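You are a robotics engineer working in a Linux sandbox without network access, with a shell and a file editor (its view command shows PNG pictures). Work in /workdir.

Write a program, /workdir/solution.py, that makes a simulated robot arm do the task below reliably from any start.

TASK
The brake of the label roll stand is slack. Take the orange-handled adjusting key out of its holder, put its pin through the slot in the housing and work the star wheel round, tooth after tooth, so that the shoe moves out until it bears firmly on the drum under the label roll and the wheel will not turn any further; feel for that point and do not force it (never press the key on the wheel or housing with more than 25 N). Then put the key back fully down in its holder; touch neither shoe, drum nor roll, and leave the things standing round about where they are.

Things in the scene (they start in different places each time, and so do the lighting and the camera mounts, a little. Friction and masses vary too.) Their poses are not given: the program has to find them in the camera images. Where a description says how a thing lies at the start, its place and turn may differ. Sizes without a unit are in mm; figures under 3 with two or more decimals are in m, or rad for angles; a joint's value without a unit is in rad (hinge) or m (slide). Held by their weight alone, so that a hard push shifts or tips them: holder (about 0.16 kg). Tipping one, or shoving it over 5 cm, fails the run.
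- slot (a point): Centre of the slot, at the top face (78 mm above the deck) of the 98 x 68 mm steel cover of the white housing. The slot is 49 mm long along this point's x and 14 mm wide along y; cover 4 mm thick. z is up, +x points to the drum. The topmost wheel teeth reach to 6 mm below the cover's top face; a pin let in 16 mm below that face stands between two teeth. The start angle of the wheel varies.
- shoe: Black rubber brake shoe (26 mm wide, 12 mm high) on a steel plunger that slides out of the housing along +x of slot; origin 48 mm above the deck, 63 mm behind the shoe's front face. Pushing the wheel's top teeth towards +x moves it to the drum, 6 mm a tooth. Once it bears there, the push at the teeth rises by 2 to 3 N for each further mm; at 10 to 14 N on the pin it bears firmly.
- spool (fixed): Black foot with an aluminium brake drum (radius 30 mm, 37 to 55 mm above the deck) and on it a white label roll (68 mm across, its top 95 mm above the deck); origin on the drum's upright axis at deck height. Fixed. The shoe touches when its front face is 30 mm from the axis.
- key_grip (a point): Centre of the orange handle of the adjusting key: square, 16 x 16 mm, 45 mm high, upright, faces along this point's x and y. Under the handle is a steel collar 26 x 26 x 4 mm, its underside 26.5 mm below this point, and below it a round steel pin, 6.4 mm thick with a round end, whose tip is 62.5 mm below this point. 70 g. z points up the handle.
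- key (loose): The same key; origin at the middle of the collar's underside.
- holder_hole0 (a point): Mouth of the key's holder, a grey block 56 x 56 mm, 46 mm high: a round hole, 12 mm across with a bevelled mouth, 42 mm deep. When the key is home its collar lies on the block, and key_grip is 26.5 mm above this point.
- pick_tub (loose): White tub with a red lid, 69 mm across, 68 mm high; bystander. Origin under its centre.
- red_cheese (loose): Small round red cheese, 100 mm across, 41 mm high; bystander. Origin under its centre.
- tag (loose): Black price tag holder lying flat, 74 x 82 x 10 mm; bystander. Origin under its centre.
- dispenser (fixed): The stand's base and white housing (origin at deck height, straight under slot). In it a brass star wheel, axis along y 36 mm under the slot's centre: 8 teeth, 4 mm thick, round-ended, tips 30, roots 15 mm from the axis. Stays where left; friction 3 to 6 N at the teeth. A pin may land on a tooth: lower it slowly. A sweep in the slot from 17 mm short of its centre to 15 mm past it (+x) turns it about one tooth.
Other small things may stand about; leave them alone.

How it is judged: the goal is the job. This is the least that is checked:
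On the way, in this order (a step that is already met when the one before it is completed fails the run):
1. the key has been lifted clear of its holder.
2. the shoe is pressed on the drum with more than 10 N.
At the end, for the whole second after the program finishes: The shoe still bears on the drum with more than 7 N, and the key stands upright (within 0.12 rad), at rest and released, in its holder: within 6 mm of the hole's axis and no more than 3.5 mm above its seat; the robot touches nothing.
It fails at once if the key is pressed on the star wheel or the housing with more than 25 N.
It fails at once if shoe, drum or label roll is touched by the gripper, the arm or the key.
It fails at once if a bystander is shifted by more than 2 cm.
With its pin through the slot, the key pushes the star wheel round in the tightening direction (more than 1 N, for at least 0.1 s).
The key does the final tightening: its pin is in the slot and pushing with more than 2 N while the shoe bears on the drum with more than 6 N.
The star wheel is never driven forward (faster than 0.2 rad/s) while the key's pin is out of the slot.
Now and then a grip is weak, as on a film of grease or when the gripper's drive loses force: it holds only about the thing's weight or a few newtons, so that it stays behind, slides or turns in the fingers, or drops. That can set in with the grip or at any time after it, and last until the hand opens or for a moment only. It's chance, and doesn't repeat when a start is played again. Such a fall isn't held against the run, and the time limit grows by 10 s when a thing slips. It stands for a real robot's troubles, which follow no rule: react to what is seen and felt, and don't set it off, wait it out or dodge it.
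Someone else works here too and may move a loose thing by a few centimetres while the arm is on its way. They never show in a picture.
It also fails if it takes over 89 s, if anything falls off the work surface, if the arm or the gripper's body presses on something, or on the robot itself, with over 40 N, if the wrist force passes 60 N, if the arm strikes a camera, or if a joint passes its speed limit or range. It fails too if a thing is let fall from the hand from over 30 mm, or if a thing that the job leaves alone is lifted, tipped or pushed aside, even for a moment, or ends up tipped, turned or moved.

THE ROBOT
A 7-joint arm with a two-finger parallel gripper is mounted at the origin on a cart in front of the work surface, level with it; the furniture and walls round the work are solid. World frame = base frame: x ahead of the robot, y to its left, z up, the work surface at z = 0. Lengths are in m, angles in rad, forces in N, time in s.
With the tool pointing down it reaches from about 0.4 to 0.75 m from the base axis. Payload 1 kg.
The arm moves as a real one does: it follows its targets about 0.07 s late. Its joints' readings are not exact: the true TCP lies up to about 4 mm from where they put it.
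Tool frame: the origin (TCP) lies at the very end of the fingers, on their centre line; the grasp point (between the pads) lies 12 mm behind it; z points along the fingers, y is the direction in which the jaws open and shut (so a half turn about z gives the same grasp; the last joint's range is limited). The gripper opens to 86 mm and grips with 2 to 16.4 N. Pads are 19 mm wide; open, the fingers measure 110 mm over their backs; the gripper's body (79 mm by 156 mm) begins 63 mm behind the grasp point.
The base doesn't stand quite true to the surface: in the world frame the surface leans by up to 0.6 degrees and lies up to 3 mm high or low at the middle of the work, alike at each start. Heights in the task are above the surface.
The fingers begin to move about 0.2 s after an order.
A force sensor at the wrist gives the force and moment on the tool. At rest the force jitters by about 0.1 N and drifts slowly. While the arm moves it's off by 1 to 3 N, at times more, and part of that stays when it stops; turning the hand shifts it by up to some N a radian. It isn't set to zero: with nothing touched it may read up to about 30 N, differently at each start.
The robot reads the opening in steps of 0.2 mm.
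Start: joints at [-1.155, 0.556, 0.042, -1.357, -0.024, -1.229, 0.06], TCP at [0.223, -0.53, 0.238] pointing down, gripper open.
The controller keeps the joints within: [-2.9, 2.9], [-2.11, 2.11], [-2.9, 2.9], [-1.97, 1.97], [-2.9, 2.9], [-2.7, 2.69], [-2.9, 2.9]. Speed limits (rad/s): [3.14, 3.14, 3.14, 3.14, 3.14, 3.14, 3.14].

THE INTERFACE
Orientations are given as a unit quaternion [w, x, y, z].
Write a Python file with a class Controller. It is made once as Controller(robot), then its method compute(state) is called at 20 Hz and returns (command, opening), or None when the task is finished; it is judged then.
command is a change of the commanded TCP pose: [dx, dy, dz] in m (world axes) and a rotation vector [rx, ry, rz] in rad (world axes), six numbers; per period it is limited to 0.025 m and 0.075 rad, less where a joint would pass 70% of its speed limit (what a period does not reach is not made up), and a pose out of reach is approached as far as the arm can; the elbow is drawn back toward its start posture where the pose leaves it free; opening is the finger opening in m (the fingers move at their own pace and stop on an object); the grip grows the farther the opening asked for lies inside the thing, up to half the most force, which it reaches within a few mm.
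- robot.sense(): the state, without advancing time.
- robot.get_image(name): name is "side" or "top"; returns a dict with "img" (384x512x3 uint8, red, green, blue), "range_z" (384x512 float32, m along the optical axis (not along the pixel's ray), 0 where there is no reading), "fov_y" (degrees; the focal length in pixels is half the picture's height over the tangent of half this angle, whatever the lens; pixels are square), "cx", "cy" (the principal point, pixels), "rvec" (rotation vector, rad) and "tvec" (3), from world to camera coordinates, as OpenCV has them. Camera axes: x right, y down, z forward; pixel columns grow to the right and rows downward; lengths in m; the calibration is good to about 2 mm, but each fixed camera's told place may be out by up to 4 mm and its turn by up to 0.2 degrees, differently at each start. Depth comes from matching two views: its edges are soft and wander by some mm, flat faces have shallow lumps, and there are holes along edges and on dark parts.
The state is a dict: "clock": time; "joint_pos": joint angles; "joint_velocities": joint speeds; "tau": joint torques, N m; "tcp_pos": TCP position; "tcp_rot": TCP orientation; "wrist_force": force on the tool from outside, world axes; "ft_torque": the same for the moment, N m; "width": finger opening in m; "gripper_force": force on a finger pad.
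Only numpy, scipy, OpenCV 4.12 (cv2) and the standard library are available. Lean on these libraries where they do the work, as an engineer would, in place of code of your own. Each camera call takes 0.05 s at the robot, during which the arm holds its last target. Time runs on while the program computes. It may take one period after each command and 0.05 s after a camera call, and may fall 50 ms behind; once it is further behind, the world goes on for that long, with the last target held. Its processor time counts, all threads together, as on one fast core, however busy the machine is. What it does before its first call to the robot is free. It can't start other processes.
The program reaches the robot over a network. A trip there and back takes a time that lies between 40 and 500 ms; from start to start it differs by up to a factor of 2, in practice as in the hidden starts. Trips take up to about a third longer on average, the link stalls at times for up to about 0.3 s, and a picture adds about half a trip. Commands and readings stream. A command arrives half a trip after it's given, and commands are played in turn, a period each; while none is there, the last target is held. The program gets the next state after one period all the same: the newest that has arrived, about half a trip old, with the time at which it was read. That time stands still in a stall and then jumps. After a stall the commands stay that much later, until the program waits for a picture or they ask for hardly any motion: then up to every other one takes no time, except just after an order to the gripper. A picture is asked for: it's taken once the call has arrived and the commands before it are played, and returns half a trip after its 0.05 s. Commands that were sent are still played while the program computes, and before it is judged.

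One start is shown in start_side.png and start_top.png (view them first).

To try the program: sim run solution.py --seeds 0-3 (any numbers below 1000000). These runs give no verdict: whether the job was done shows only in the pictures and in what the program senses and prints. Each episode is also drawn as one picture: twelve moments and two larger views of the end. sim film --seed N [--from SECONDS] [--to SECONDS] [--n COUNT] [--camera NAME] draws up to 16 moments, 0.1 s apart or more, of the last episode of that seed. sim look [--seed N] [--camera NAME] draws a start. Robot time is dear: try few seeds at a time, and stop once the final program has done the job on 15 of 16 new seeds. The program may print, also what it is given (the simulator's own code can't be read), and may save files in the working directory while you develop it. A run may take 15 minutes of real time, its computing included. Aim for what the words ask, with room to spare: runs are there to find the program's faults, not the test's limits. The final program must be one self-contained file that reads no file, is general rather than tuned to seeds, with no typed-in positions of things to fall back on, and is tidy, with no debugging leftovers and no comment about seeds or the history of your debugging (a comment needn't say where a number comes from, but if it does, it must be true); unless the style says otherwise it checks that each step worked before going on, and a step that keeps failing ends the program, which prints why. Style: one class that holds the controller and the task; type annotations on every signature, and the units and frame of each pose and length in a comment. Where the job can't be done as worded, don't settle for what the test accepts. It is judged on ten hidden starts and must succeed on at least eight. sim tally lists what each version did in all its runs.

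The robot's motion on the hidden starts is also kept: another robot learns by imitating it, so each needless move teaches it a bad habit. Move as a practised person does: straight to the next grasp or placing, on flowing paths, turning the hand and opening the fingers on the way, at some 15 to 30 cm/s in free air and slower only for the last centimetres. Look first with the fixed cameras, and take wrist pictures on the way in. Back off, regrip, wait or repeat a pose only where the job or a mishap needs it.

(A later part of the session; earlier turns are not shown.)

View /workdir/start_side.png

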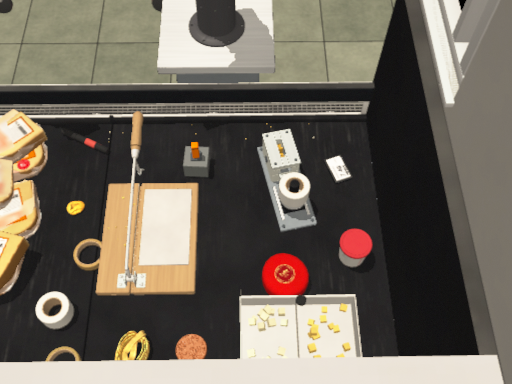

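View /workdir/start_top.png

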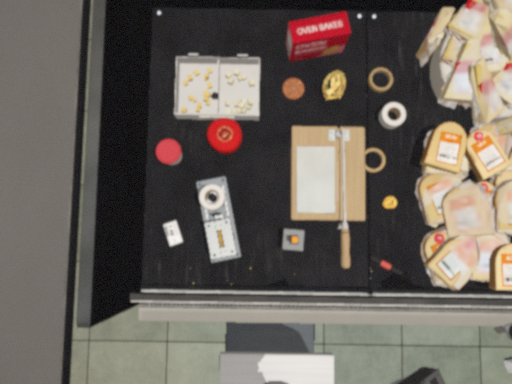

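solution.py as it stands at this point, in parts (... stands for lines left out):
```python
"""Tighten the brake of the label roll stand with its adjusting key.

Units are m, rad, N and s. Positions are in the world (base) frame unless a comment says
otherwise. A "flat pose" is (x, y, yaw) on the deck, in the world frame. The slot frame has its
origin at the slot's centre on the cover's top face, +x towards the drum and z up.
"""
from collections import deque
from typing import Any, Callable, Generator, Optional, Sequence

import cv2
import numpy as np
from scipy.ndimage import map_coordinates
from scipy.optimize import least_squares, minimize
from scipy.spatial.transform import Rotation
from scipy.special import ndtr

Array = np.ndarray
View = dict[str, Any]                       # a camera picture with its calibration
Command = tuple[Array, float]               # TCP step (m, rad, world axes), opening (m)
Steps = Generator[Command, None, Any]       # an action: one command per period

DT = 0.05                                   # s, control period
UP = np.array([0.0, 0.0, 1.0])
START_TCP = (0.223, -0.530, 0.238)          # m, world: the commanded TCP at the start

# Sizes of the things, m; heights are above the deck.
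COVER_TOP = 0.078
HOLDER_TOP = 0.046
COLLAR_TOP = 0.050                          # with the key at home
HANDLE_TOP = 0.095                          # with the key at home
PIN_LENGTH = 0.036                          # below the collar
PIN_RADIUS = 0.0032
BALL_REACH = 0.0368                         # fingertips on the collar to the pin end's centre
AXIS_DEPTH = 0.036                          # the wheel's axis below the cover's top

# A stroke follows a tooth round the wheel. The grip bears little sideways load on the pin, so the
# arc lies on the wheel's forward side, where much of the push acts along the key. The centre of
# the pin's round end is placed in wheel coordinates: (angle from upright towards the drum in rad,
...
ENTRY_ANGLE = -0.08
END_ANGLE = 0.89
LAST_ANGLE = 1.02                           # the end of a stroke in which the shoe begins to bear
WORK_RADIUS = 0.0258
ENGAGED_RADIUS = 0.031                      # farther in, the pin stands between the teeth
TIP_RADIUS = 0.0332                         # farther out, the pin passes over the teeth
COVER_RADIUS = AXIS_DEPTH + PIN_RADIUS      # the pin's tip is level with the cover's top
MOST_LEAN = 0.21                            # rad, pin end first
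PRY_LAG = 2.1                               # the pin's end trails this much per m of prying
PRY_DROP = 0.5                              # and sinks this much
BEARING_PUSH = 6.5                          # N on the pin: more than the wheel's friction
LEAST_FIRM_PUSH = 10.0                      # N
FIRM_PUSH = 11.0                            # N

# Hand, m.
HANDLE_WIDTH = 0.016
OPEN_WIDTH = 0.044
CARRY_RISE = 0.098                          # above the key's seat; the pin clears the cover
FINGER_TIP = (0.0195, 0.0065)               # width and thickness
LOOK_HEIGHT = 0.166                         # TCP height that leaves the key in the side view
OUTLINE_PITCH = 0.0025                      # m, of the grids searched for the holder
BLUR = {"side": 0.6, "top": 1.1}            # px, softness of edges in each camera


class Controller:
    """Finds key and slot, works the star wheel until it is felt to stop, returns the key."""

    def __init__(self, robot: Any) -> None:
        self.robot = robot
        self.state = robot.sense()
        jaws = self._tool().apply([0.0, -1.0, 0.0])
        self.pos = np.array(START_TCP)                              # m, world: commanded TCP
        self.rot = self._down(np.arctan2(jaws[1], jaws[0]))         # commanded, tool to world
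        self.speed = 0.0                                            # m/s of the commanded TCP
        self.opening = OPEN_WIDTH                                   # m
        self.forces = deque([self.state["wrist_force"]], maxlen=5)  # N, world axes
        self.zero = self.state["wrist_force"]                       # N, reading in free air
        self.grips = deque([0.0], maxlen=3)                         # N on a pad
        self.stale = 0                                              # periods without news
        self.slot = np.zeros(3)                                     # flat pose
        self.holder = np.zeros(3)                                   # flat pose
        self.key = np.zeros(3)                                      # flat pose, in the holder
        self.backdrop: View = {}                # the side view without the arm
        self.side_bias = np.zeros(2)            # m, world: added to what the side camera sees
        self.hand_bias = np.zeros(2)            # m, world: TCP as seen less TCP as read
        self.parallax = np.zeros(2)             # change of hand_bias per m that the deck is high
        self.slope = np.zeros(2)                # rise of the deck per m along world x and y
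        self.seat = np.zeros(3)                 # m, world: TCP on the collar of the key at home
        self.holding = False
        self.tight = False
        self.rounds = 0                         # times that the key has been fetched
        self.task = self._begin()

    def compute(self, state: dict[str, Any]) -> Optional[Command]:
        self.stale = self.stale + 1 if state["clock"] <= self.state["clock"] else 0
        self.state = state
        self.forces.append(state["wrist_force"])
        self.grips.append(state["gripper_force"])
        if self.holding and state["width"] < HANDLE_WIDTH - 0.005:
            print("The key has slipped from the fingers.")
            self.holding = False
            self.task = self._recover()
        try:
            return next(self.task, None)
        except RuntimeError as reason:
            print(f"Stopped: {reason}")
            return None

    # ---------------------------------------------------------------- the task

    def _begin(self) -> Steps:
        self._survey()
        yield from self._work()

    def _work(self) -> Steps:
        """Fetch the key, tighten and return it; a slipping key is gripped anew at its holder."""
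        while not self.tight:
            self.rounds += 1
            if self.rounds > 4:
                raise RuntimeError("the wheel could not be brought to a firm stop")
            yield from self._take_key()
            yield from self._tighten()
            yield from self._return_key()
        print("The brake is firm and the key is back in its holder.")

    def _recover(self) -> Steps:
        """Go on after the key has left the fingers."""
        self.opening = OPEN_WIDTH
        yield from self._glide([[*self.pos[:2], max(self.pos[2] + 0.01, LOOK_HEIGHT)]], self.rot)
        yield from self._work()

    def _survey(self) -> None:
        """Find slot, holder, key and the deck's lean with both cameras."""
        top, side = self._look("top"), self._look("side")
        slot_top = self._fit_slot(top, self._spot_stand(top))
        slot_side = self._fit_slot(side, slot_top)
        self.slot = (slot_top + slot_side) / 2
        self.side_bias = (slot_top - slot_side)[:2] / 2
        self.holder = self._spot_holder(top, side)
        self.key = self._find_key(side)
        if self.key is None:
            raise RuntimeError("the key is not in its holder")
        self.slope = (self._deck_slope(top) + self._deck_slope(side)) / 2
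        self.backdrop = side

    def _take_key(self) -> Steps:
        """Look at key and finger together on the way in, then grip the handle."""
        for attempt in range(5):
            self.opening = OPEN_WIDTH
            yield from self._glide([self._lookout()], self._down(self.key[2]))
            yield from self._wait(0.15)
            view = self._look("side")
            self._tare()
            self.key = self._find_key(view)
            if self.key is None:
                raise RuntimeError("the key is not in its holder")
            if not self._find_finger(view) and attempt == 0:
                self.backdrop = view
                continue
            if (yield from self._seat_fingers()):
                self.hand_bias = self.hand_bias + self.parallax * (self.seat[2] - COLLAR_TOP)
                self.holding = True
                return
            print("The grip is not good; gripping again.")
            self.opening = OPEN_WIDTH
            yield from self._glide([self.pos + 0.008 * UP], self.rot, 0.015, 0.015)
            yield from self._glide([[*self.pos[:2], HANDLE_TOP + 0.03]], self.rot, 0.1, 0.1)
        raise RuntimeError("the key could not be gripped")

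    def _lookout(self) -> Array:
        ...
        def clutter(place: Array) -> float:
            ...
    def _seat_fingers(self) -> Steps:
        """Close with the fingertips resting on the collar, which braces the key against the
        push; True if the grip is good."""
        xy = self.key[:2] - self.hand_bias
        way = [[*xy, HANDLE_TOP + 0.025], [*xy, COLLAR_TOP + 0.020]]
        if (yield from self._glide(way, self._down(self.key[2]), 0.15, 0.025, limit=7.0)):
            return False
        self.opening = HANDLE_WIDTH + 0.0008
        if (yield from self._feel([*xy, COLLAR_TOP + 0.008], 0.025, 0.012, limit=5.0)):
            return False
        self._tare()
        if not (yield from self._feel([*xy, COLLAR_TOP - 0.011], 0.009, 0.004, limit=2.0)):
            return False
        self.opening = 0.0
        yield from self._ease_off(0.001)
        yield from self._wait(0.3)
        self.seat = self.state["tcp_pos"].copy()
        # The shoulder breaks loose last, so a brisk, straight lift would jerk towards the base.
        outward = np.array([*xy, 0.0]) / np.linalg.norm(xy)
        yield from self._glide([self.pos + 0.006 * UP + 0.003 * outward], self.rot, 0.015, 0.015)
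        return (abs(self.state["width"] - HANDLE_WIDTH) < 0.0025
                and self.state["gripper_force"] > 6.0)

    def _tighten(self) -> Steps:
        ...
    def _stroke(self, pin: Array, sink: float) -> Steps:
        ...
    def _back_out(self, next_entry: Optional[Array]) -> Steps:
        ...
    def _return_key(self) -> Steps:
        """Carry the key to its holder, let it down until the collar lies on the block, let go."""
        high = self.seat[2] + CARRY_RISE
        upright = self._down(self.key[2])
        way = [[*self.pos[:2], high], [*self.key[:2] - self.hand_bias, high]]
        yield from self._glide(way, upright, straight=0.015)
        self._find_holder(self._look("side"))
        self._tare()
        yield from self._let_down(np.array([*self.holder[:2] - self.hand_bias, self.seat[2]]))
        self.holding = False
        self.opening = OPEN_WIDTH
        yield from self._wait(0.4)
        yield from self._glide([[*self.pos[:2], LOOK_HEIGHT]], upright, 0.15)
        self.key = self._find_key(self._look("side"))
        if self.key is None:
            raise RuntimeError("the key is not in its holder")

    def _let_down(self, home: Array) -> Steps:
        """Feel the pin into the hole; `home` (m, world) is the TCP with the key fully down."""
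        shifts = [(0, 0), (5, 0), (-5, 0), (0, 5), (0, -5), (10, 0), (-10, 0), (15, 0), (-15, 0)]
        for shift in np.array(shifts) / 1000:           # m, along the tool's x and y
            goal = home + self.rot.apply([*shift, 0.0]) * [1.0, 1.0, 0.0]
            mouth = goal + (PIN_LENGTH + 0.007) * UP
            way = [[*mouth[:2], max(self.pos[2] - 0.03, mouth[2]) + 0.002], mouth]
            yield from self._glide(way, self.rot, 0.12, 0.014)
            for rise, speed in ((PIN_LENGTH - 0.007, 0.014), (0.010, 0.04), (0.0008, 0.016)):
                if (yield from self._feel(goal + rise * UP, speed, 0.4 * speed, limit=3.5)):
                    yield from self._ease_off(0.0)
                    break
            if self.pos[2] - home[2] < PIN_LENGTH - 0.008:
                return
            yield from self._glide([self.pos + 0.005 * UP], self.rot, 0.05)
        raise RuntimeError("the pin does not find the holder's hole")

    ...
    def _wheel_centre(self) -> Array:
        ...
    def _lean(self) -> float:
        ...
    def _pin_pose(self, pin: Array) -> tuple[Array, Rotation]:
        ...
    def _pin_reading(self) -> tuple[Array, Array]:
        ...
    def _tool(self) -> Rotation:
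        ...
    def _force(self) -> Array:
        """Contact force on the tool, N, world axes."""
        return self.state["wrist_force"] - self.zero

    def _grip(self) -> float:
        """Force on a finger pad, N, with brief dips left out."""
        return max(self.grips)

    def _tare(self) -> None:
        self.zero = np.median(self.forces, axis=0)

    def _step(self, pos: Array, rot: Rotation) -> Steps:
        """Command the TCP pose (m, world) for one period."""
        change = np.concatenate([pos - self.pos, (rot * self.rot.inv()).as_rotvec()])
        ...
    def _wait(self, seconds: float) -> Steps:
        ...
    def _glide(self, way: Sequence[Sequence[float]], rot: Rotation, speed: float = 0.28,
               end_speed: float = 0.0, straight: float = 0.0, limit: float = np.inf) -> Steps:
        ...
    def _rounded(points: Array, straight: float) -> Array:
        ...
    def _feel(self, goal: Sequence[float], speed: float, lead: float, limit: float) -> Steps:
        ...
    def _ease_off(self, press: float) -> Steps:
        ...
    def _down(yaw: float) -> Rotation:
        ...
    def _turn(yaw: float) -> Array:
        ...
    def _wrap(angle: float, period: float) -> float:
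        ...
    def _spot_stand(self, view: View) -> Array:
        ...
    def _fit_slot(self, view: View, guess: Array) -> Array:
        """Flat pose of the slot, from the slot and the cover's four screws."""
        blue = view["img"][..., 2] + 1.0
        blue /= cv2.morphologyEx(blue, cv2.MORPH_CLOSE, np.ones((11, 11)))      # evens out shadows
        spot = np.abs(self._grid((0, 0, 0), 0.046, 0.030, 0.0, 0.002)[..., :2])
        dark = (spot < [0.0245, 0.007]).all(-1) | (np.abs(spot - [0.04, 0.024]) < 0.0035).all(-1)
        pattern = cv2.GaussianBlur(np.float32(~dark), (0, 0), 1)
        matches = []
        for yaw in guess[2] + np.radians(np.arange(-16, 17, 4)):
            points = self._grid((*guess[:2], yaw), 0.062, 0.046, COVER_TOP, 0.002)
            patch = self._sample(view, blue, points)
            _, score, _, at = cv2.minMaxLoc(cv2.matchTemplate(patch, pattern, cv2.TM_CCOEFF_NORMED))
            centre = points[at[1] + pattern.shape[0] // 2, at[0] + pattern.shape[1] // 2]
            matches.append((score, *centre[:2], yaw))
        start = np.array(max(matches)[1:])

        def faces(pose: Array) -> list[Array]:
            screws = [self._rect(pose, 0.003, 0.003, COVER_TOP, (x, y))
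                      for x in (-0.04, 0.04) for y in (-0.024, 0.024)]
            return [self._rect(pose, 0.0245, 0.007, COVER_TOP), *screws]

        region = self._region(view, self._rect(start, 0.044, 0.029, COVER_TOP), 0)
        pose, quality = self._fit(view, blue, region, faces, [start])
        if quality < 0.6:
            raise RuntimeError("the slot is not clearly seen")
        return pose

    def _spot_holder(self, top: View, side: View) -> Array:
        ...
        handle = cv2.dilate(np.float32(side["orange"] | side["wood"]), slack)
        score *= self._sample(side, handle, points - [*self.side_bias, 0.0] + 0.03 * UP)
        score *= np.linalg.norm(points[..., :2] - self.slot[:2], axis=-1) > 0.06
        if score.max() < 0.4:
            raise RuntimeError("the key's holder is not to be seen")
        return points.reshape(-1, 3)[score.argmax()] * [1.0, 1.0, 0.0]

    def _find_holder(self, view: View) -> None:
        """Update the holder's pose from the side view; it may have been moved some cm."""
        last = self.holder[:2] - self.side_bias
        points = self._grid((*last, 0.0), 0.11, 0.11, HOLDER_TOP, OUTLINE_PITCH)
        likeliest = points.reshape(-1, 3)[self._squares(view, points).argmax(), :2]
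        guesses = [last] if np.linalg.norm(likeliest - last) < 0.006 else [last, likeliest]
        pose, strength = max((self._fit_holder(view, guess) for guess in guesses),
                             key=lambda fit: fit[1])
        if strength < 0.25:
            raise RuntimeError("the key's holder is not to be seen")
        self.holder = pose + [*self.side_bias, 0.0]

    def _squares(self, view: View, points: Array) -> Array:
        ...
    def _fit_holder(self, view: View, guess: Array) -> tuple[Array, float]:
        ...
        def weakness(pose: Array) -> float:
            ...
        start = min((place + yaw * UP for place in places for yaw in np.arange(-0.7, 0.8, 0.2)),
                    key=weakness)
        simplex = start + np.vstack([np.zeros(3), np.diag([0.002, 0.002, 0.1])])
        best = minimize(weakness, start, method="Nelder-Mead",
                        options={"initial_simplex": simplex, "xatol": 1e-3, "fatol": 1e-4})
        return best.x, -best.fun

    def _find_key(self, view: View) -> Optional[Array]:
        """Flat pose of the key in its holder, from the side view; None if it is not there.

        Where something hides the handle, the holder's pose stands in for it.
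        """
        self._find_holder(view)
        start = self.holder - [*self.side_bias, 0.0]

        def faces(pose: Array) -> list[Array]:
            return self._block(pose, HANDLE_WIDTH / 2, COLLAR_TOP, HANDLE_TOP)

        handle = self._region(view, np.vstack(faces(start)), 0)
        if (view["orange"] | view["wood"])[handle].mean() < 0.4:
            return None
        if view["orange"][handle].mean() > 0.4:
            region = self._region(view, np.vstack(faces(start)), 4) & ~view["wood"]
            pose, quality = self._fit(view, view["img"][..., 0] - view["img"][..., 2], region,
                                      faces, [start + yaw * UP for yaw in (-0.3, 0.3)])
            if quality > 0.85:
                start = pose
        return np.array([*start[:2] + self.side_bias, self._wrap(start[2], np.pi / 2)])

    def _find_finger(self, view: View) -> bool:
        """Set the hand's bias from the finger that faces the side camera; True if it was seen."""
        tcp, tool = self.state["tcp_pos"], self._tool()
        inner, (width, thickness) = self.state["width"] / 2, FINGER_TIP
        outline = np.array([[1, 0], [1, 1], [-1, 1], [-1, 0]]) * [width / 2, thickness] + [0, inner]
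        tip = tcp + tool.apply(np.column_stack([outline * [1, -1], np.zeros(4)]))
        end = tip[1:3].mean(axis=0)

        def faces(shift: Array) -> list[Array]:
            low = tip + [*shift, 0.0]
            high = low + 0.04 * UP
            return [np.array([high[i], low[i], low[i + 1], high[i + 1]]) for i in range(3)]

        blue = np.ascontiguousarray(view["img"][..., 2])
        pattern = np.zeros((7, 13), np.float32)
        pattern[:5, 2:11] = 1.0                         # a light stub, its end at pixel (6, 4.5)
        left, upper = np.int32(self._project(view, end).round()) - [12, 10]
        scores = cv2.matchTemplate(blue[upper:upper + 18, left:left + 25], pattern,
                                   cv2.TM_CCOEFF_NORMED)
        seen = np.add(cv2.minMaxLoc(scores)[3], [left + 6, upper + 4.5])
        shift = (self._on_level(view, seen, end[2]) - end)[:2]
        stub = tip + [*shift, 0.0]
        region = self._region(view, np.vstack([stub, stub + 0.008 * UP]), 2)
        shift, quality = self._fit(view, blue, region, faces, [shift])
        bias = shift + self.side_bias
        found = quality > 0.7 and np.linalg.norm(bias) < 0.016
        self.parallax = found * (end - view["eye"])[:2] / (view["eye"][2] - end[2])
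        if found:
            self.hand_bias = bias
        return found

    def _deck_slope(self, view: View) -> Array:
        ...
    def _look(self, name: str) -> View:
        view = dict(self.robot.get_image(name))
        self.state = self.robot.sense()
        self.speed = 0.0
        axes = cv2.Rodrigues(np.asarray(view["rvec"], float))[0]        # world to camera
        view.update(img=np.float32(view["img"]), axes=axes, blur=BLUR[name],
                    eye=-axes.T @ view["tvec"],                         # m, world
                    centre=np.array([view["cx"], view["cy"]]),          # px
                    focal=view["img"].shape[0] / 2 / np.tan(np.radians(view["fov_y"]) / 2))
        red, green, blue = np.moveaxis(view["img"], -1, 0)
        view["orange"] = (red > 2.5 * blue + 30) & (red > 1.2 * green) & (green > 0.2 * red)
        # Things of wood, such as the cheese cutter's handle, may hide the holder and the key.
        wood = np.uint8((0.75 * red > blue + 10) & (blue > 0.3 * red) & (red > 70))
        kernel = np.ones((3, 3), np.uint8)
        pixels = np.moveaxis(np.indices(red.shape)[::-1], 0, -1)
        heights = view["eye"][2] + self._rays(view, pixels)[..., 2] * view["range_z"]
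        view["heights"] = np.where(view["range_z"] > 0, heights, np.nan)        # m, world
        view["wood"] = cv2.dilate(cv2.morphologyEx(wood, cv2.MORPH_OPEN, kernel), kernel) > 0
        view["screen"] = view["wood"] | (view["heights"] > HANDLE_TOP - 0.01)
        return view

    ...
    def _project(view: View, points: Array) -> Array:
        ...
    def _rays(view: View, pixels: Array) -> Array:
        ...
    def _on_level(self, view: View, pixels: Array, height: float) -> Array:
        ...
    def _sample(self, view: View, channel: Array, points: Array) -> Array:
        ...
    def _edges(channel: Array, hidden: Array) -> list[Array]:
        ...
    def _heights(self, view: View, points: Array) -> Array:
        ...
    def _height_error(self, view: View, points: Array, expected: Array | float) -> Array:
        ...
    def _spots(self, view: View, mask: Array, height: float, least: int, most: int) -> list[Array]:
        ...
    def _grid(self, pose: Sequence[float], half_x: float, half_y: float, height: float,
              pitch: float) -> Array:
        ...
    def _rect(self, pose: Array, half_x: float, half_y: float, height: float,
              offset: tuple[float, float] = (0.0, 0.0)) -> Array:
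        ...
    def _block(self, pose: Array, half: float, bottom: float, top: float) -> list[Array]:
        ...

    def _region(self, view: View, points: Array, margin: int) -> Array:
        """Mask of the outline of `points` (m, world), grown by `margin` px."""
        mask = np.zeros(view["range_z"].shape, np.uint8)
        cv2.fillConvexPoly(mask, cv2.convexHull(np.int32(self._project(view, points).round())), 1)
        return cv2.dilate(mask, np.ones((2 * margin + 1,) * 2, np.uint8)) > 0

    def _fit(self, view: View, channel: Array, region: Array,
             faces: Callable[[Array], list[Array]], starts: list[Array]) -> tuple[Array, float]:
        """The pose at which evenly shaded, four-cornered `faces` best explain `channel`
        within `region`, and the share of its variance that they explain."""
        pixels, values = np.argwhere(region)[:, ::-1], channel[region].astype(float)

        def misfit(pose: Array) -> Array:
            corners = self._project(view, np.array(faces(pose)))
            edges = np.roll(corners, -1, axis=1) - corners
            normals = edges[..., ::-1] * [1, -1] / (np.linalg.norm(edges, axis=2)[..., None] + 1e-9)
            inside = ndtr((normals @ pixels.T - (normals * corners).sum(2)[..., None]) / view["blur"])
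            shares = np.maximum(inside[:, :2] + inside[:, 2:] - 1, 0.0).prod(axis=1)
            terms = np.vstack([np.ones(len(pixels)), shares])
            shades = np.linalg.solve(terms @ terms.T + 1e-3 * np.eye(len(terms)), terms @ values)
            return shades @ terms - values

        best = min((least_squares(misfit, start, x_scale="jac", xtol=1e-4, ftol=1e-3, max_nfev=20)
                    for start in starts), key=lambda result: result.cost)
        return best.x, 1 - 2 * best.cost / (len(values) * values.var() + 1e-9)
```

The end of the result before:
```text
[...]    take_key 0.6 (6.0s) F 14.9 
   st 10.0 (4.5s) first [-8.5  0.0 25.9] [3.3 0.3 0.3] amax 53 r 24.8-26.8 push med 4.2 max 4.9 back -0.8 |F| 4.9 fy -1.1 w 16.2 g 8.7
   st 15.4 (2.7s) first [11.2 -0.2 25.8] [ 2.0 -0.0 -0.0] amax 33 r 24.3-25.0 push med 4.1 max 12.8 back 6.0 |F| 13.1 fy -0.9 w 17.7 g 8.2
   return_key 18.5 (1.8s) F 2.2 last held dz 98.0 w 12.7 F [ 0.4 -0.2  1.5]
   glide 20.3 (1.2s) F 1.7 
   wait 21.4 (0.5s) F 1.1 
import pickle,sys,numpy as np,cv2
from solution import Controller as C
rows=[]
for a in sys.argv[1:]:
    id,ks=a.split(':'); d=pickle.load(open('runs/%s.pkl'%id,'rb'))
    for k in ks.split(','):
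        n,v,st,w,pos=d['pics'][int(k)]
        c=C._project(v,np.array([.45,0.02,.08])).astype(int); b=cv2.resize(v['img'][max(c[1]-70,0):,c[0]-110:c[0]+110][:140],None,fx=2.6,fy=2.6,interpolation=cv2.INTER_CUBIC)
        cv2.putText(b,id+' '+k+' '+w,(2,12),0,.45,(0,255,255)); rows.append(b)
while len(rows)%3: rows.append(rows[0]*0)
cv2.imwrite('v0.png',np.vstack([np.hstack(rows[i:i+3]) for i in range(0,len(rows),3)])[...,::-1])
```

```bash
cd /workdir && cat > pk.py <<'E'
import pickle,sys,numpy as np,cv2
from solution import Controller as C
rows=[]
for id in sys.argv[1:]:
    d=pickle.load(open('runs/%s.pkl'%id,'rb')); r=[]
    for n,v,st,w,pos in d['pics'][-2:]:
        c=C._project(v,np.array([*d['slot'][:2],.08])).astype(int); b=cv2.resize(v['img'][max(c[1]-45,0):,max(c[0]-60,0):][:90,:120],None,fx=5,fy=5,interpolation=cv2.INTER_CUBIC)
        r.append(b); print(n,v['eye'].round(2),v['focal'])
    rows.append(np.hstack(r))
cv2.imwrite('v0.png',np.vstack(rows)[...,::-1])
E
python pk.py 61587 44230 1753; mkdir -p keep; cp runs/61587.pkl keep/d101.pkl; cp runs/44230.pkl keep/d11.pkl; cp runs/1753.pkl keep/d8.pkl
```

View /workdir/v0.png

```text
top [0.46 0.08 1.42] 482.20137345850185
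side [1.25 0.06 1.22] 592.4420352482038
top [0.46 0.07 1.38] 482.20137345850185
side [1.23 0.06 1.21] 592.4420352482038
top [0.46 0.08 1.4 ] 482.20137345850185
side [1.25 0.08 1.23] 592.4420352482038
```

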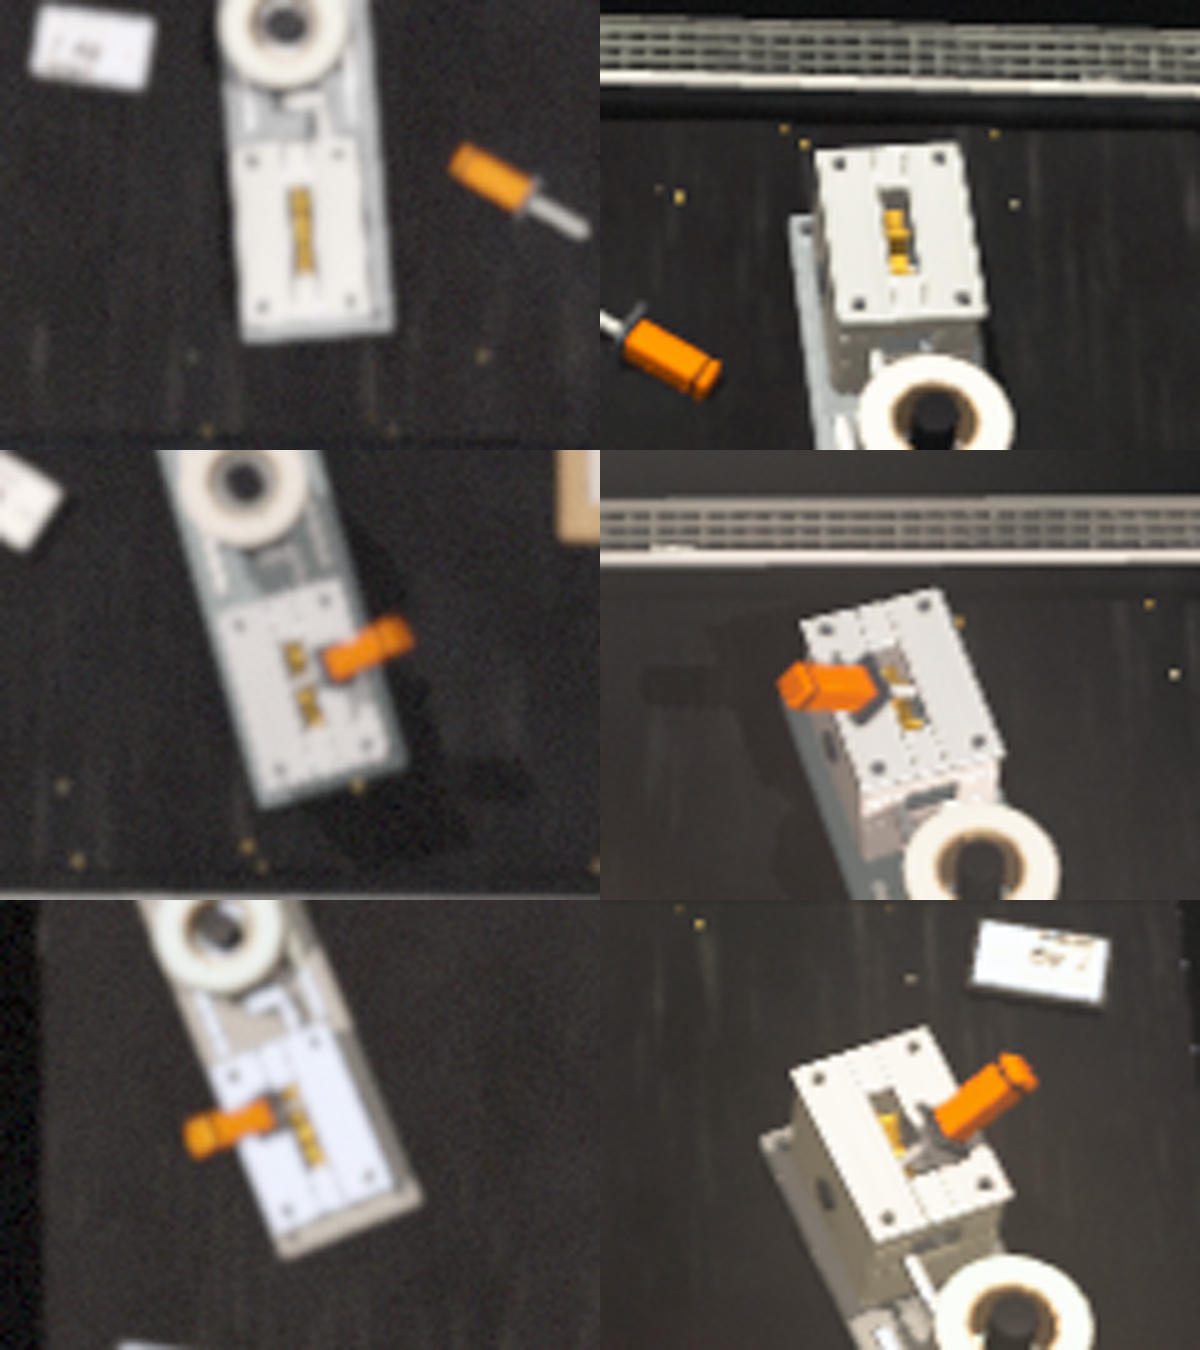

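```bash
cd /workdir && cat > kin.py <<'E'
import pickle,glob,numpy as np
from scipy.spatial.transform import Rotation as R
from scipy.optimize import least_squares
Q=[];P=[];Z=[];Y=[]
for f in glob.glob('runs/*.pkl'):
    try: L=pickle.load(open(f,'rb'))['log']
    except Exception: continue
    for l in L[::5]:
        s=l['st'];r=R.from_quat(s['tcp_rot'],scalar_first=True);Q.append(s['joint_pos']);P.append(s['tcp_pos']);Z.append(r.apply([0,0,1]));Y.append(r.apply([0,-1,0]))
Q,P,Z,Y=map(np.array,(Q,P,Z,Y))
def fk(p,Q):
    h,a,b,L=p[:4]
    r=R.from_euler('ZY',Q[:,:2]); e=np.array([0,0,h])+r.apply([0,0,a])
    r=r*R.from_euler('ZY',np.c_[Q[:,2],-Q[:,3]]); w=e+r.apply([0,0,b])
    r=r*R.from_euler('ZY',np.c_[Q[:,4],p[4]*Q[:,5]])
    return w+r.apply([0,0,L]),r.apply([0,0,1])
for sg in(1,-1):
    o=least_squares(lambda p:np.r_[(fk([*p,sg],Q)[0]-P).ravel(),.1*(fk([*p,sg],Q)[1]-Z).ravel()],[.3,.4,.4,.27]);print(sg,o.x,np.abs(o.fun).max(),o.fun.std())
for i in range(0,len(Q),900): print(Q[i].round(2),P[i].round(3),Z[i].round(2),np.degrees(np.arctan2(Y[i,1],Y[i,0])-np.arctan2(P[i,1],P[i,0])).round())
E
python kin.py
```

View /workdir/start_side.png

```text
1 [ 0.13732139  0.35457345  0.45379058 -0.0130662 ] 0.17642172547594598 0.046608823210068366
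-1 [0.38372563 0.35488469 0.40096114 0.28537832] 0.04221263830034777 0.00920554311030402
[-1.16  0.57  0.04 -1.37 -0.02 -1.23  0.06] [ 0.223 -0.525  0.229] [-0.01  0.02 -1.  ] 90.0
[ 0.44  0.54 -0.3  -1.87  0.23 -0.73  1.27] [0.437 0.077 0.119] [ 0.03  0.01 -1.  ] 8.0
[-1.16  0.57  0.04 -1.37 -0.02 -1.23  0.06] [ 0.223 -0.526  0.23 ] [-0.01  0.02 -1.  ] 90.0
```

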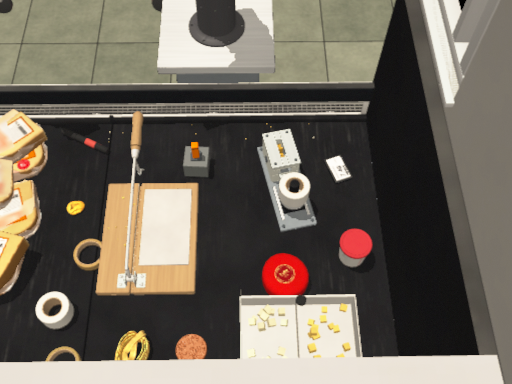

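```bash
cd /workdir && cat > om.py <<'E'
import pickle,sys,numpy as np,cv2
rows=[]
for f in ['keep/d101','keep/d11','keep/d8']:
    d=pickle.load(open(f+'.pkl','rb')); r=[]
    for n,v,st,w,pos in d['pics'][-2:]:
        im=v['img'].copy(); R,G,B=np.moveaxis(np.float32(im),-1,0)
        m=v['orange']; m2=m&(R>1.4*G)&(G>.33*R)
        im=(im*.6).astype(np.uint8); im[m]=(0,80,255); im[m2]=(0,255,0); r.append(im)
    rows.append(np.hstack(r))
cv2.imwrite('v0.png',np.vstack(rows)[...,::-1])
E
python om.py
```

View /workdir/v0.png

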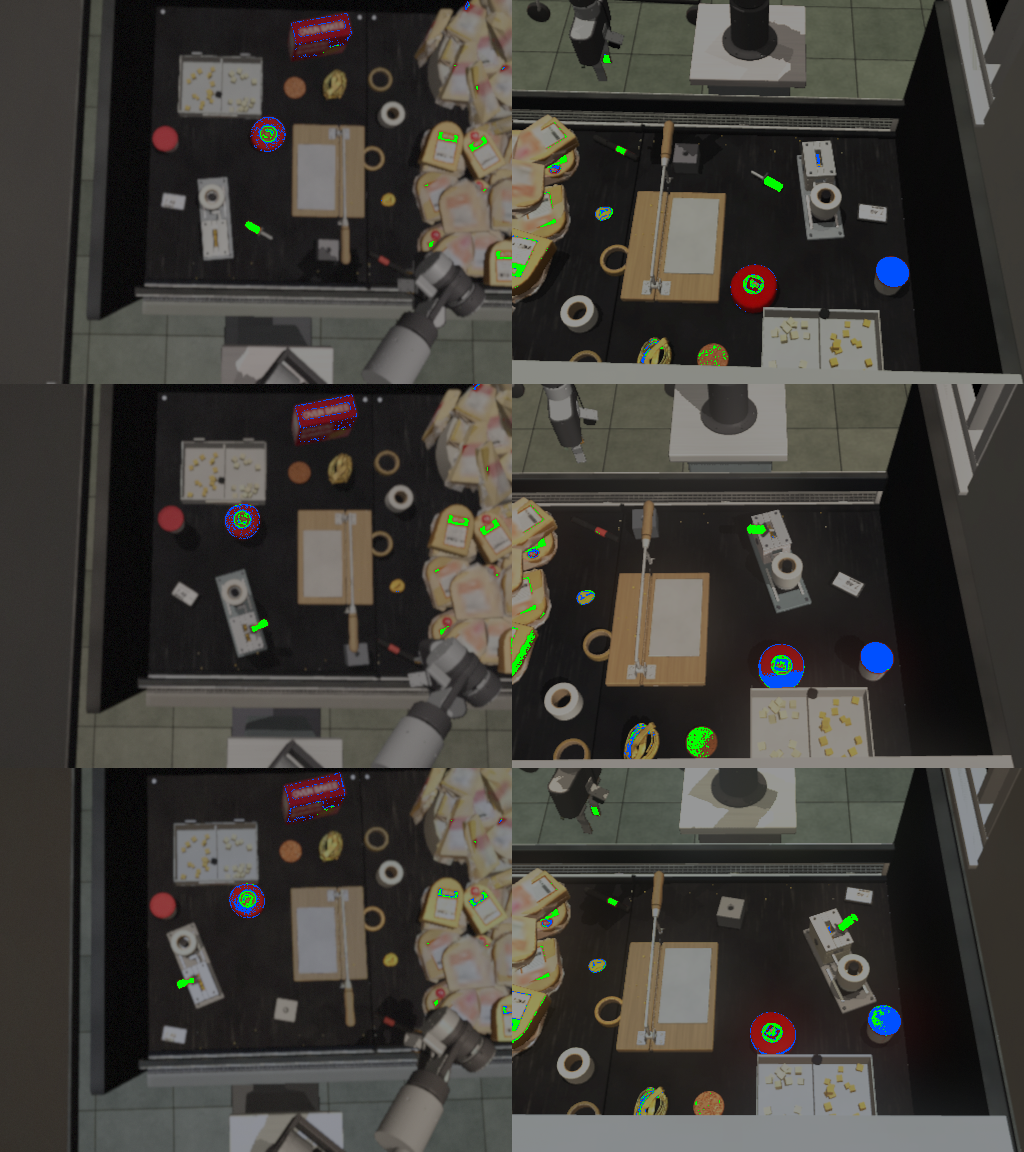

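```bash
cd /workdir && cp solution.py v12.py && python - <<'E'
s=open('solution.py').read()
def rep(a,b,n=1):
    global s
    assert s.count(a)==n,(a,s.count(a))
    s=s.replace(a,b)
def between(a,b,new):
    global s
    i=s.index(a); j=s.index(b,i); s=s[:i]+new+s[j:]

rep('''HANDLE_TOP = 0.095                          # with the key at home
''','''HANDLE_TOP = 0.095                          # with the key at home
HANDLE_HALF = (HANDLE_TOP - COLLAR_TOP) / 2
''')
rep('''FINGER_TIP = (0.0195, 0.0065)               # width and thickness
''','''FINGER_TIP = (0.0195, 0.0065)               # width and thickness
PAD_DEPTH = 0.012                           # the grasp point behind the TCP
WRIST_DEPTH = 0.285                         # the wrist's centre behind the TCP
SHOULDER = (0.0, 0.0, 0.38)                 # world
WRIST_REACH = (0.43, 0.72)                  # least and most, from the shoulder
''')
rep('''        self.holding = False
        self.tight = False
        self.rounds = 0                         # times that the key has been fetched
''','''        self.key_home = False                   # the key was in its holder when last looked for
        self.holding = False
        self.tight = False
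        self.rounds = 0                         # times that the key has been gone for
''')
between('    def _work(self)','    def _survey(self)','''    def _work(self) -> Steps:
        """Fetch the key, tighten and return it; a slipping key is gripped anew at its holder."""
        while not (self.tight and self.key_home):
            self.rounds += 1
            if self.rounds > 5:
                raise RuntimeError("the wheel could not be brought to a firm stop" if self.key_home
                                   else "the key could not be put back")
            if not self.key_home:
                yield from self._retrieve_key()
            elif (yield from self._take_key()):
                yield from self._tighten()
                yield from self._return_key()
        print("The brake is firm and the key is back in its holder.")

    def _recover(self) -> Steps:
        """Go on after the key has left the fingers."""
        self.opening = OPEN_WIDTH
        yield from self._glide([[*self.pos[:2], max(self.pos[2] + 0.01, LOOK_HEIGHT)]], self.rot)
        self._find_key(self._look("side"))
        yield from self._work()

''')
rep('''        self.key = self._find_key(side)
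        if self.key is None:
            raise''','''        if not self._find_key(side):
            raise''')
rep('''        """Look at key and finger together on the way in, then grip the handle."""''',
'''        """Look at key and finger together on the way in, then grip the handle; False if the key
        is not in its holder."""''')
rep('''            self.key = self._find_key(view)
            if self.key is None:
                raise RuntimeError("the key is not in its holder")
''','''            if not self._find_key(view):
                return False
''')
rep('''                self.holding = True
                return
''','''                self.holding = True
                return True
''')
rep('''        return (abs(self.state["width"] - HANDLE_WIDTH) < 0.0025
                and self.state["gripper_force"] > 6.0)
''','''        return self._gripped()
''')
rep('''    def _tare(self)''','''    def _gripped(self) -> bool:
        """Whether the fingers hold the handle by its faces, and with full force."""
        return abs(self.state["width"] - HANDLE_WIDTH) < 0.0025 and self.grips[-1] > 6.0

    def _tare(self)''')
between('''        self._tare()
        yield from self._let_down(''','        shifts = [(0, 0)','''        yield from self._put_home(np.array([*self.holder[:2] - self.hand_bias, self.seat[2]]))

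    def _retrieve_key(self) -> Steps:
        """Pick up a key that has fallen or leans in the slot, and stand it in its holder."""
        height = START_TCP[2]
        aside = (self.holder[:2] + START_TCP[:2]) / 2
        way = [[*self.pos[:2], height], [*self.holder[:2], height], [*aside, height]]
        yield from self._glide(way, self._down(0.0))
        top, side = self._look("top"), self._look("side")
        if self._find_key(side):
            return
        centre, axis = self._find_fallen_key(top, side)
        home = np.array([*self.holder[:2], COLLAR_TOP + HANDLE_HALF])
        pick, place = self._plan_grasp(top, centre, axis, home)
        bias = np.array([*self.hand_bias, COLLAR_TOP - self.seat[2]])
        grasp = centre - bias + pick.apply(PAD_DEPTH * UP)
        home += place.apply(PAD_DEPTH * UP) - bias
        near = grasp - pick.apply(0.025 * UP)
        far = grasp - pick.apply(0.08 * UP)
        yield from self._glide([[*self.holder[:2], height], [*far[:2], far[2] + 0.07], far], pick,
                               end_speed=0.12)
        yield from self._glide([near], pick, 0.12)
        yield from self._wait(0.4)
        self._tare()
        yield from self._feel(grasp, 0.02, 0.008, limit=4.0)
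        yield from self._ease_off(-0.001)
        self.opening = 0.0
        yield from self._wait(1.1)
        if not self._gripped():
            print("The fallen key was missed.")
            self.opening = OPEN_WIDTH
            yield from self._wait(0.4)
            return
        self.holding = True
        out = self.pos + (PIN_LENGTH + 0.005) * (axis if axis[2] > 0.4 else UP)
        high = home[2] + CARRY_RISE
        yield from self._glide([out], pick, 0.06, 0.06)
        yield from self._glide([[*out[:2], high]], pick, end_speed=0.08)
        yield from self._glide([[*home[:2], high]], place)
        yield from self._wait(0.4)
        yield from self._put_home(home)

    def _plan_grasp(self, top: View, centre: Array, axis: Array,
                    home: Array) -> tuple[Rotation, Rotation]:
        """Tool orientations (world) for gripping a handle at `centre` (m, world) that points
        along `axis`, and for holding it upright at `home` (m, world)."""
        heading, tilt = np.arctan2(axis[1], axis[0]), np.arccos(axis[2])
        across = self._turn(heading)[:, 1]
        tangent = np.arctan2(centre[1], centre[0]) + np.pi / 2      # the last joint's middle
        upright = self._down(tangent + self._wrap(heading + np.pi / 2 - tangent, np.pi))
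        for lean in np.minimum(tilt, np.radians([45, 35, 25, 15, 5])):
            pick = Rotation.from_rotvec(lean * across) * upright
            for yaw in np.radians([0, 25, -25, 50, -50, 75, -75]):
                place = (Rotation.from_rotvec(yaw * UP)
                         * Rotation.from_rotvec(-tilt * across) * pick)
                if self._has_room(top, centre, pick) and self._has_room(top, home, place):
                    return pick, place
        raise RuntimeError("the fallen key lies where the hand cannot take it")

    def _has_room(self, top: View, grasp: Array, rot: Rotation) -> bool:
        """Whether the hand can be turned to `rot` with its grasp point at `grasp` (m, world)."""
        wrist = grasp - rot.apply((WRIST_DEPTH - PAD_DEPTH) * UP)
        parts = [self._grid((0, 0, 0), half_x, half_y, -depth, 0.01).reshape(-1, 3)
                 for half_x, half_y, depth in ((0.04, 0.08, 0.063), (0.04, 0.08, 0.11),
                                               (0.05, 0.05, 0.17), (0.05, 0.05, 0.25))]
        backs = [[0.0, side * (OPEN_WIDTH / 2 + 0.008), -0.015] for side in (-1, 1)]
        points = grasp + rot.apply(np.vstack([*parts, backs]))
        return (WRIST_REACH[0] < np.linalg.norm(wrist - SHOULDER) < WRIST_REACH[1]
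                and not (self._heights(top, points) > points[:, 2] - 0.008).any())

    def _put_home(self, home: Array) -> Steps:
        """Stand the key in its holder, let go and look whether it is there; `home` (m, world) is
        the TCP with the key fully down."""
        self._tare()
        yield from self._let_down(home)
        self.holding = False
        self.opening = OPEN_WIDTH
        yield from self._wait(0.4)
        yield from self._glide([[*self.pos[:2], LOOK_HEIGHT]], self._down(self.key[2]), 0.15,
                               straight=0.05)
        self._find_key(self._look("side"))

    def _let_down(self, home: Array) -> Steps:
        """Feel the pin into the hole; `home` (m, world) is the TCP with the key fully down."""
''')
rep('''        """Carry the key to its holder, let it down until the collar lies on the block, let go."""
        high = self.seat[2] + CARRY_RISE
        upright = self._down(self.key[2])
''','''        """Carry the key back and put it in its holder, wherever that stands now."""
        high = self.seat[2] + CARRY_RISE
''')
rep("self._glide(way, upright, straight=0.015)\n        self._find_holder(self._look(\"side\"))\n",
"self._glide(way, self._down(self.key[2]), straight=0.015)\n        if not self._find_holder(self._look(\"side\")):\n            print(\"The holder is not to be seen; feeling for it where it stood.\")\n")
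rep('''        for shift in np.array(shifts) / 1000:           # m, along the tool's x and y
            goal = home + self.rot.apply([*shift, 0.0]) * [1.0, 1.0, 0.0]
''','''        jaws = self.rot.apply([0.0, 1.0, 0.0])
        for across, along in np.array(shifts) / 1000:   # m, level: across and along the jaws
            goal = home + across * np.cross(jaws, UP) + along * jaws
''')
rep('''    def _find_holder(self, view: View) -> None:
        """Update the holder's pose from the side view; it may have been moved some cm."""''',
'''    def _find_holder(self, view: View) -> bool:
        """Update the holder's pose from the side view, as it may have been moved some cm; False
        if it is not seen."""''')
rep('''        if strength < 0.25:
            raise RuntimeError("the key's holder is not to be seen")
        self.holder = pose + [*self.side_bias, 0.0]
''','''        if strength > 0.25:
            self.holder = pose + [*self.side_bias, 0.0]
        return strength > 0.25
''')
between('    def _find_key(','    def _find_finger','''    def _find_key(self, view: View) -> bool:
        """Update the pose of the key in its holder from the side view; False if it is not there.

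        Where something hides the handle, the holder's pose stands in for it.
        """
        def faces(pose: Array) -> list[Array]:
            return self._block(pose, HANDLE_WIDTH / 2, COLLAR_TOP, HANDLE_TOP)

        holder_seen = self._find_holder(view)
        start = self.holder - [*self.side_bias, 0.0]
        handle = self._region(view, np.vstack(faces(start)), 0)
        self.key_home = holder_seen and (view["orange"] | view["wood"])[handle].mean() > 0.4
        if view["orange"][handle].mean() > 0.4:
            region = self._region(view, np.vstack(faces(start)), 4) & ~view["wood"]
            pose, quality = self._fit([self._misfit(view, view["chroma"], region, faces)],
                                      [start + yaw * UP for yaw in (-0.3, 0.3)])
            if quality > 0.85:
                start = pose
        self.key = np.array([*start[:2] + self.side_bias, self._wrap(start[2], np.pi / 2)])
        return self.key_home

    def _find_fallen_key(self, top: View, side: View) -> tuple[Array, Array]:
        """Centre (m, world) of the key's handle anywhere round holder and slot, and the world
        direction from its pin to its handle."""
        views = ((top, -self.side_bias), (side, self.side_bias))
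        middle = (*(self.holder[:2] + self.slot[:2]) / 2, 0.0)
        points = np.vstack([self._grid(middle, 0.16, 0.30, height, 0.004)
                            for height in np.arange(0.006, 0.125, 0.006)])
        score = 1.0
        for view, bias in views:
            red, green, _ = np.moveaxis(view["img"], -1, 0)
            handle = np.float32(view["orange"] & (red > 1.4 * green) & (green > 0.33 * red))
            score *= self._sample(view, cv2.GaussianBlur(handle, (0, 0), 2.5), points - [*bias, 0.0])
        centre = points.reshape(-1, 3)[score.argmax()]
        block = np.array(self._block(np.zeros(3), HANDLE_WIDTH / 2, -HANDLE_HALF, HANDLE_HALF))

        def faces(bias: Array, pose: Array) -> Array:
            return block @ Rotation.from_euler("ZYZ", pose[3:]).as_matrix().T + pose[:3] - [*bias, 0]

        misfits = [self._misfit(view, view["chroma"], self._region(view, centre[None], 15),
                                partial(faces, bias)) for view, bias in views]
        starts = sorted((np.array([*centre, heading, tilt, 0.0]) for tilt in (0.4, 0.9, 1.5)
                         for heading in np.arange(-np.pi, np.pi, np.pi / 6)),
                        key=lambda pose: sum(np.sum(misfit(pose) ** 2) for misfit in misfits))
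        pose, quality = self._fit(misfits, starts[:2])
        if score.max() < 0.2 or quality < 0.6:
            raise RuntimeError("the key is not to be seen")
        centre, axis = pose[:3], Rotation.from_euler("ZYZ", pose[3:]).apply(UP)
        if abs(axis[2]) > 0.4:
            return centre, axis * np.sign(axis[2])
        # Of a lying key, the end that has the bright pin beyond it is the lower one.
        reach = np.outer([-1.0, 1.0], np.linspace(0.032, 0.058, 9))[..., None]
        shine = sum(self._sample(view, view["img"][..., 2], centre + reach * axis - [*bias, 0.0])
                    for view, bias in views).min(axis=1)
        return centre, axis * np.sign(shine[0] - shine[1])

''')
rep("self._fit(view, blue, region, faces, [start])","self._fit([self._misfit(view, blue, region, faces)], [start])")
rep("self._fit(view, blue, region, faces, [shift])","self._fit([self._misfit(view, blue, region, faces)], [shift])")
rep('''        view["orange"] = (red''','''        view["chroma"] = red - blue
        view["orange"] = (red''')
s=s[:s.index('    def _fit(self')]+'''    def _misfit(self, view: View, channel: Array, region: Array,
                faces: Callable[[Array], Sequence[Array]]) -> Misfit:
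        """How evenly shaded, four-cornered `faces` (m, world) at a pose differ from `channel`
        within `region`; the squares sum to the share of its variance left unexplained."""
        pixels, values = np.argwhere(region)[:, ::-1], channel[region].astype(float)
        values /= np.sqrt(len(values) * values.var() + 1e-9)

        def misfit(pose: Array) -> Array:
            corners = self._project(view, np.array(faces(pose)))
            edges = np.roll(corners, -1, axis=1) - corners
            normals = edges[..., ::-1] * [1, -1] / (np.linalg.norm(edges, axis=2)[..., None] + 1e-9)
            depths = normals @ pixels.T - (normals * corners).sum(axis=2)[..., None]
            inside = ndtr(depths / view["blur"])
            shares = np.maximum(inside[:, :2] + inside[:, 2:] - 1, 0.0).prod(axis=1)
            terms = np.vstack([np.ones(len(pixels)), shares])
            shades = np.linalg.solve(terms @ terms.T + 1e-3 * np.eye(len(terms)), terms @ values)
            return shades @ terms - values

        return misfit

    @staticmethod
    def _fit(misfits: list[Misfit], starts: list[Array]) -> tuple[Array, float]:
        """The pose with the least `misfits`, and the mean share of variance that it explains."""
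        best = min((least_squares(lambda pose: np.concatenate([each(pose) for each in misfits]),
                                  start, x_scale="jac", xtol=1e-4, ftol=1e-3, max_nfev=20)
                    for start in starts), key=lambda result: result.cost)
        return best.x, 1 - 2 * best.cost / len(misfits)
'''
rep('''from collections import deque
''','''from collections import deque
from functools import partial
''')
rep('''Steps = Generator''','''Misfit = Callable[[Array], Array]           # a picture's residuals for a thing's pose
Steps = Generator''')
open('solution.py','w').write(s)
E
cat t8.py; cat > t10.py <<'E'
import pickle,sys,time,numpy as np,cv2
from solution import *
np.set_printoptions(linewidth=200,precision=3,suppress=True)
rows=[]
for f in sys.argv[1:]:
    d=pickle.load(open(f,'rb')); c=Controller.__new__(Controller)
    c.slot=d['slot'];c.side_bias=d['bias'];c.holder=d['log'][-1]['key'].copy()
    V={}
    for n,v,st,w,pos in d['pics']:
        if n=='top' or 'top' in V and 'side' not in V:
            if n=='top': V={}
            v=dict(v);v['img']=np.float32(v['img']);v['chroma']=v['img'][...,0]-v['img'][...,2];V[n]=v
    f0=c._fit; c._fit=lambda m,s:(lambda r:(print('  fit',r),r)[1])(f0(m,s))
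    t=time.process_time(); print(f,c._find_key(V['side'])); ce,ax=c._find_fallen_key(V['top'],V['side'])
    print(ce,ax,np.degrees(np.arccos(ax[2])),time.process_time()-t)
    try:
        a,b=c._plan_grasp(V['top'],ce,ax,np.array([*c.holder[:2],.0725])); print(a.apply(UP),b.apply(UP),time.process_time()-t)
    except RuntimeError as e: print(e)
    r=[]
    for n,v in V.items():
        p=c._project(v,ce).astype(int); b=cv2.resize(v['img'][p[1]-35:p[1]+35,p[0]-45:p[0]+45].astype(np.uint8),None,fx=5,fy=5,interpolation=cv2.INTER_CUBIC)
        q=np.int32((c._project(v,ce+np.outer([.0225,-.0625],ax)+np.r_[c.side_bias,0]*(1 if n=='top' else -1))-p+[45.5,35.5])*5)
        cv2.line(b,tuple(q[0]),tuple(q[1]),(0,255,0));cv2.circle(b,tuple(q[1]),4,(0,255,0)); r.append(b)
    rows.append(np.hstack(r))
cv2.imwrite('v0.png',np.vstack(rows)[...,::-1])
E
python t10.py keep/d101.pkl keep/d11.pkl keep/d8.pkl
```

View /workdir/v0.png

```text
import pickle,numpy as np,glob,sys,time,cv2
from solution import *
np.set_printoptions(linewidth=250,precision=1,suppress=True)
class Rb:
    def __init__(s,d): s.d=d
    def get_image(s,n): return {k:s.d[n][k] for k in('img','range_z','fov_y','cx','cy','rvec','tvec')}
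    st=pickle.load(open('data/c0_104016.pkl','rb'))['st']
    def sense(s): return s.st
class C(Controller):
    q=[]
    def _fit(s,*a):
        r=super()._fit(*a); s.q=s.q+[round(float(r[1]),2)]; return r
    def _fit_holder(s,*a):
        r=super()._fit_holder(*a); s.q=s.q+['h%.2f'%r[1]]; return r
D={f[5:-4]:pickle.load(open(f,'rb')) for f in sorted(glob.glob('data/[cs]*.pkl'))}
for f in '28143 15962 1753 28923 20013 44230 25656 16246'.split():
    p=pickle.load(open('runs/%s.pkl'%f,'rb'))['pics']; D[f]={'top':p[0][1],'side':p[1][1]}
rows=[]
for k,d in D.items():
    c=C(Rb(d)); t=time.time()
    try: c._survey()
    except RuntimeError as e: print(k,e,c.q,c.holder); continue
    t=time.time()-t; v=c.backdrop; top=c._look('top')
    ht=c._fit_holder(top,c.holder[:2]+c.side_bias)[0]-[*c.side_bias,0]
    K=[1e3,1e3,57.3]; print(k,'slot',c.slot*K,'holder',c.holder*K,'key-h',(c.key-c.holder)*K,'top-h',(ht-c.holder)*K,c.q,'look',(c._lookout()-c.key)[:2]*1e3,'%.2f'%t)
    h=c.holder-[*c.side_bias,0]; o=c._project(v,np.array([*h[:2],.05])).astype(int)-28
    a=cv2.resize(v['img'][o[1]:o[1]+56,o[0]:o[0]+56].astype(np.uint8),None,fx=5,fy=5,interpolation=cv2.INTER_CUBIC)
    for q in [c._rect(h,.028,.028,.046),c._rect(c.key-[*c.side_bias,0],.008,.008,.095)]: cv2.polylines(a,[((c._project(v,q)-o+.5)*5).astype(np.int32)],True,(0,255,255))
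    cv2.putText(a,k,(2,12),0,.45,(0,255,255)); rows.append(a)
while len(rows)%7: rows.append(rows[0]*0)
cv2.imwrite('v0.png',np.vstack([np.hstack(rows[i:i+7]) for i in range(0,len(rows),7)])[...,::-1])
keep/d101.pkl False
  fit (array([0.491, 0.075, 0.011, 1.058, 1.665, 0.161]), np.float64(0.9825881563447312))
[0.491 0.075 0.011] [ 0.488  0.868 -0.094] 95.39748629759883 0.34691217799999996
the fallen key lies where the hand cannot take it
keep/d11.pkl True
  fit (array([ 0.459,  0.072,  0.103, -1.047,  0.89 , -0.232]), np.float64(0.969739668215577))
[0.459 0.072 0.103] [ 0.389 -0.673  0.63 ] 50.979054816917255 0.6103810230000002
[-0.354  0.612 -0.707] [-0.036 -0.098 -0.995] 0.6168066079999999
keep/d8.pkl False
  fit (array([0.522, 0.26 , 0.104, 1.936, 0.811, 0.052]), np.float64(0.9268002330767808))
[0.522 0.26  0.104] [-0.259  0.677  0.689] 46.47632743306164 0.4587146679999998
[ 0.092 -0.242 -0.966] [-0.186  0.488 -0.853] 0.46768132799999984
```

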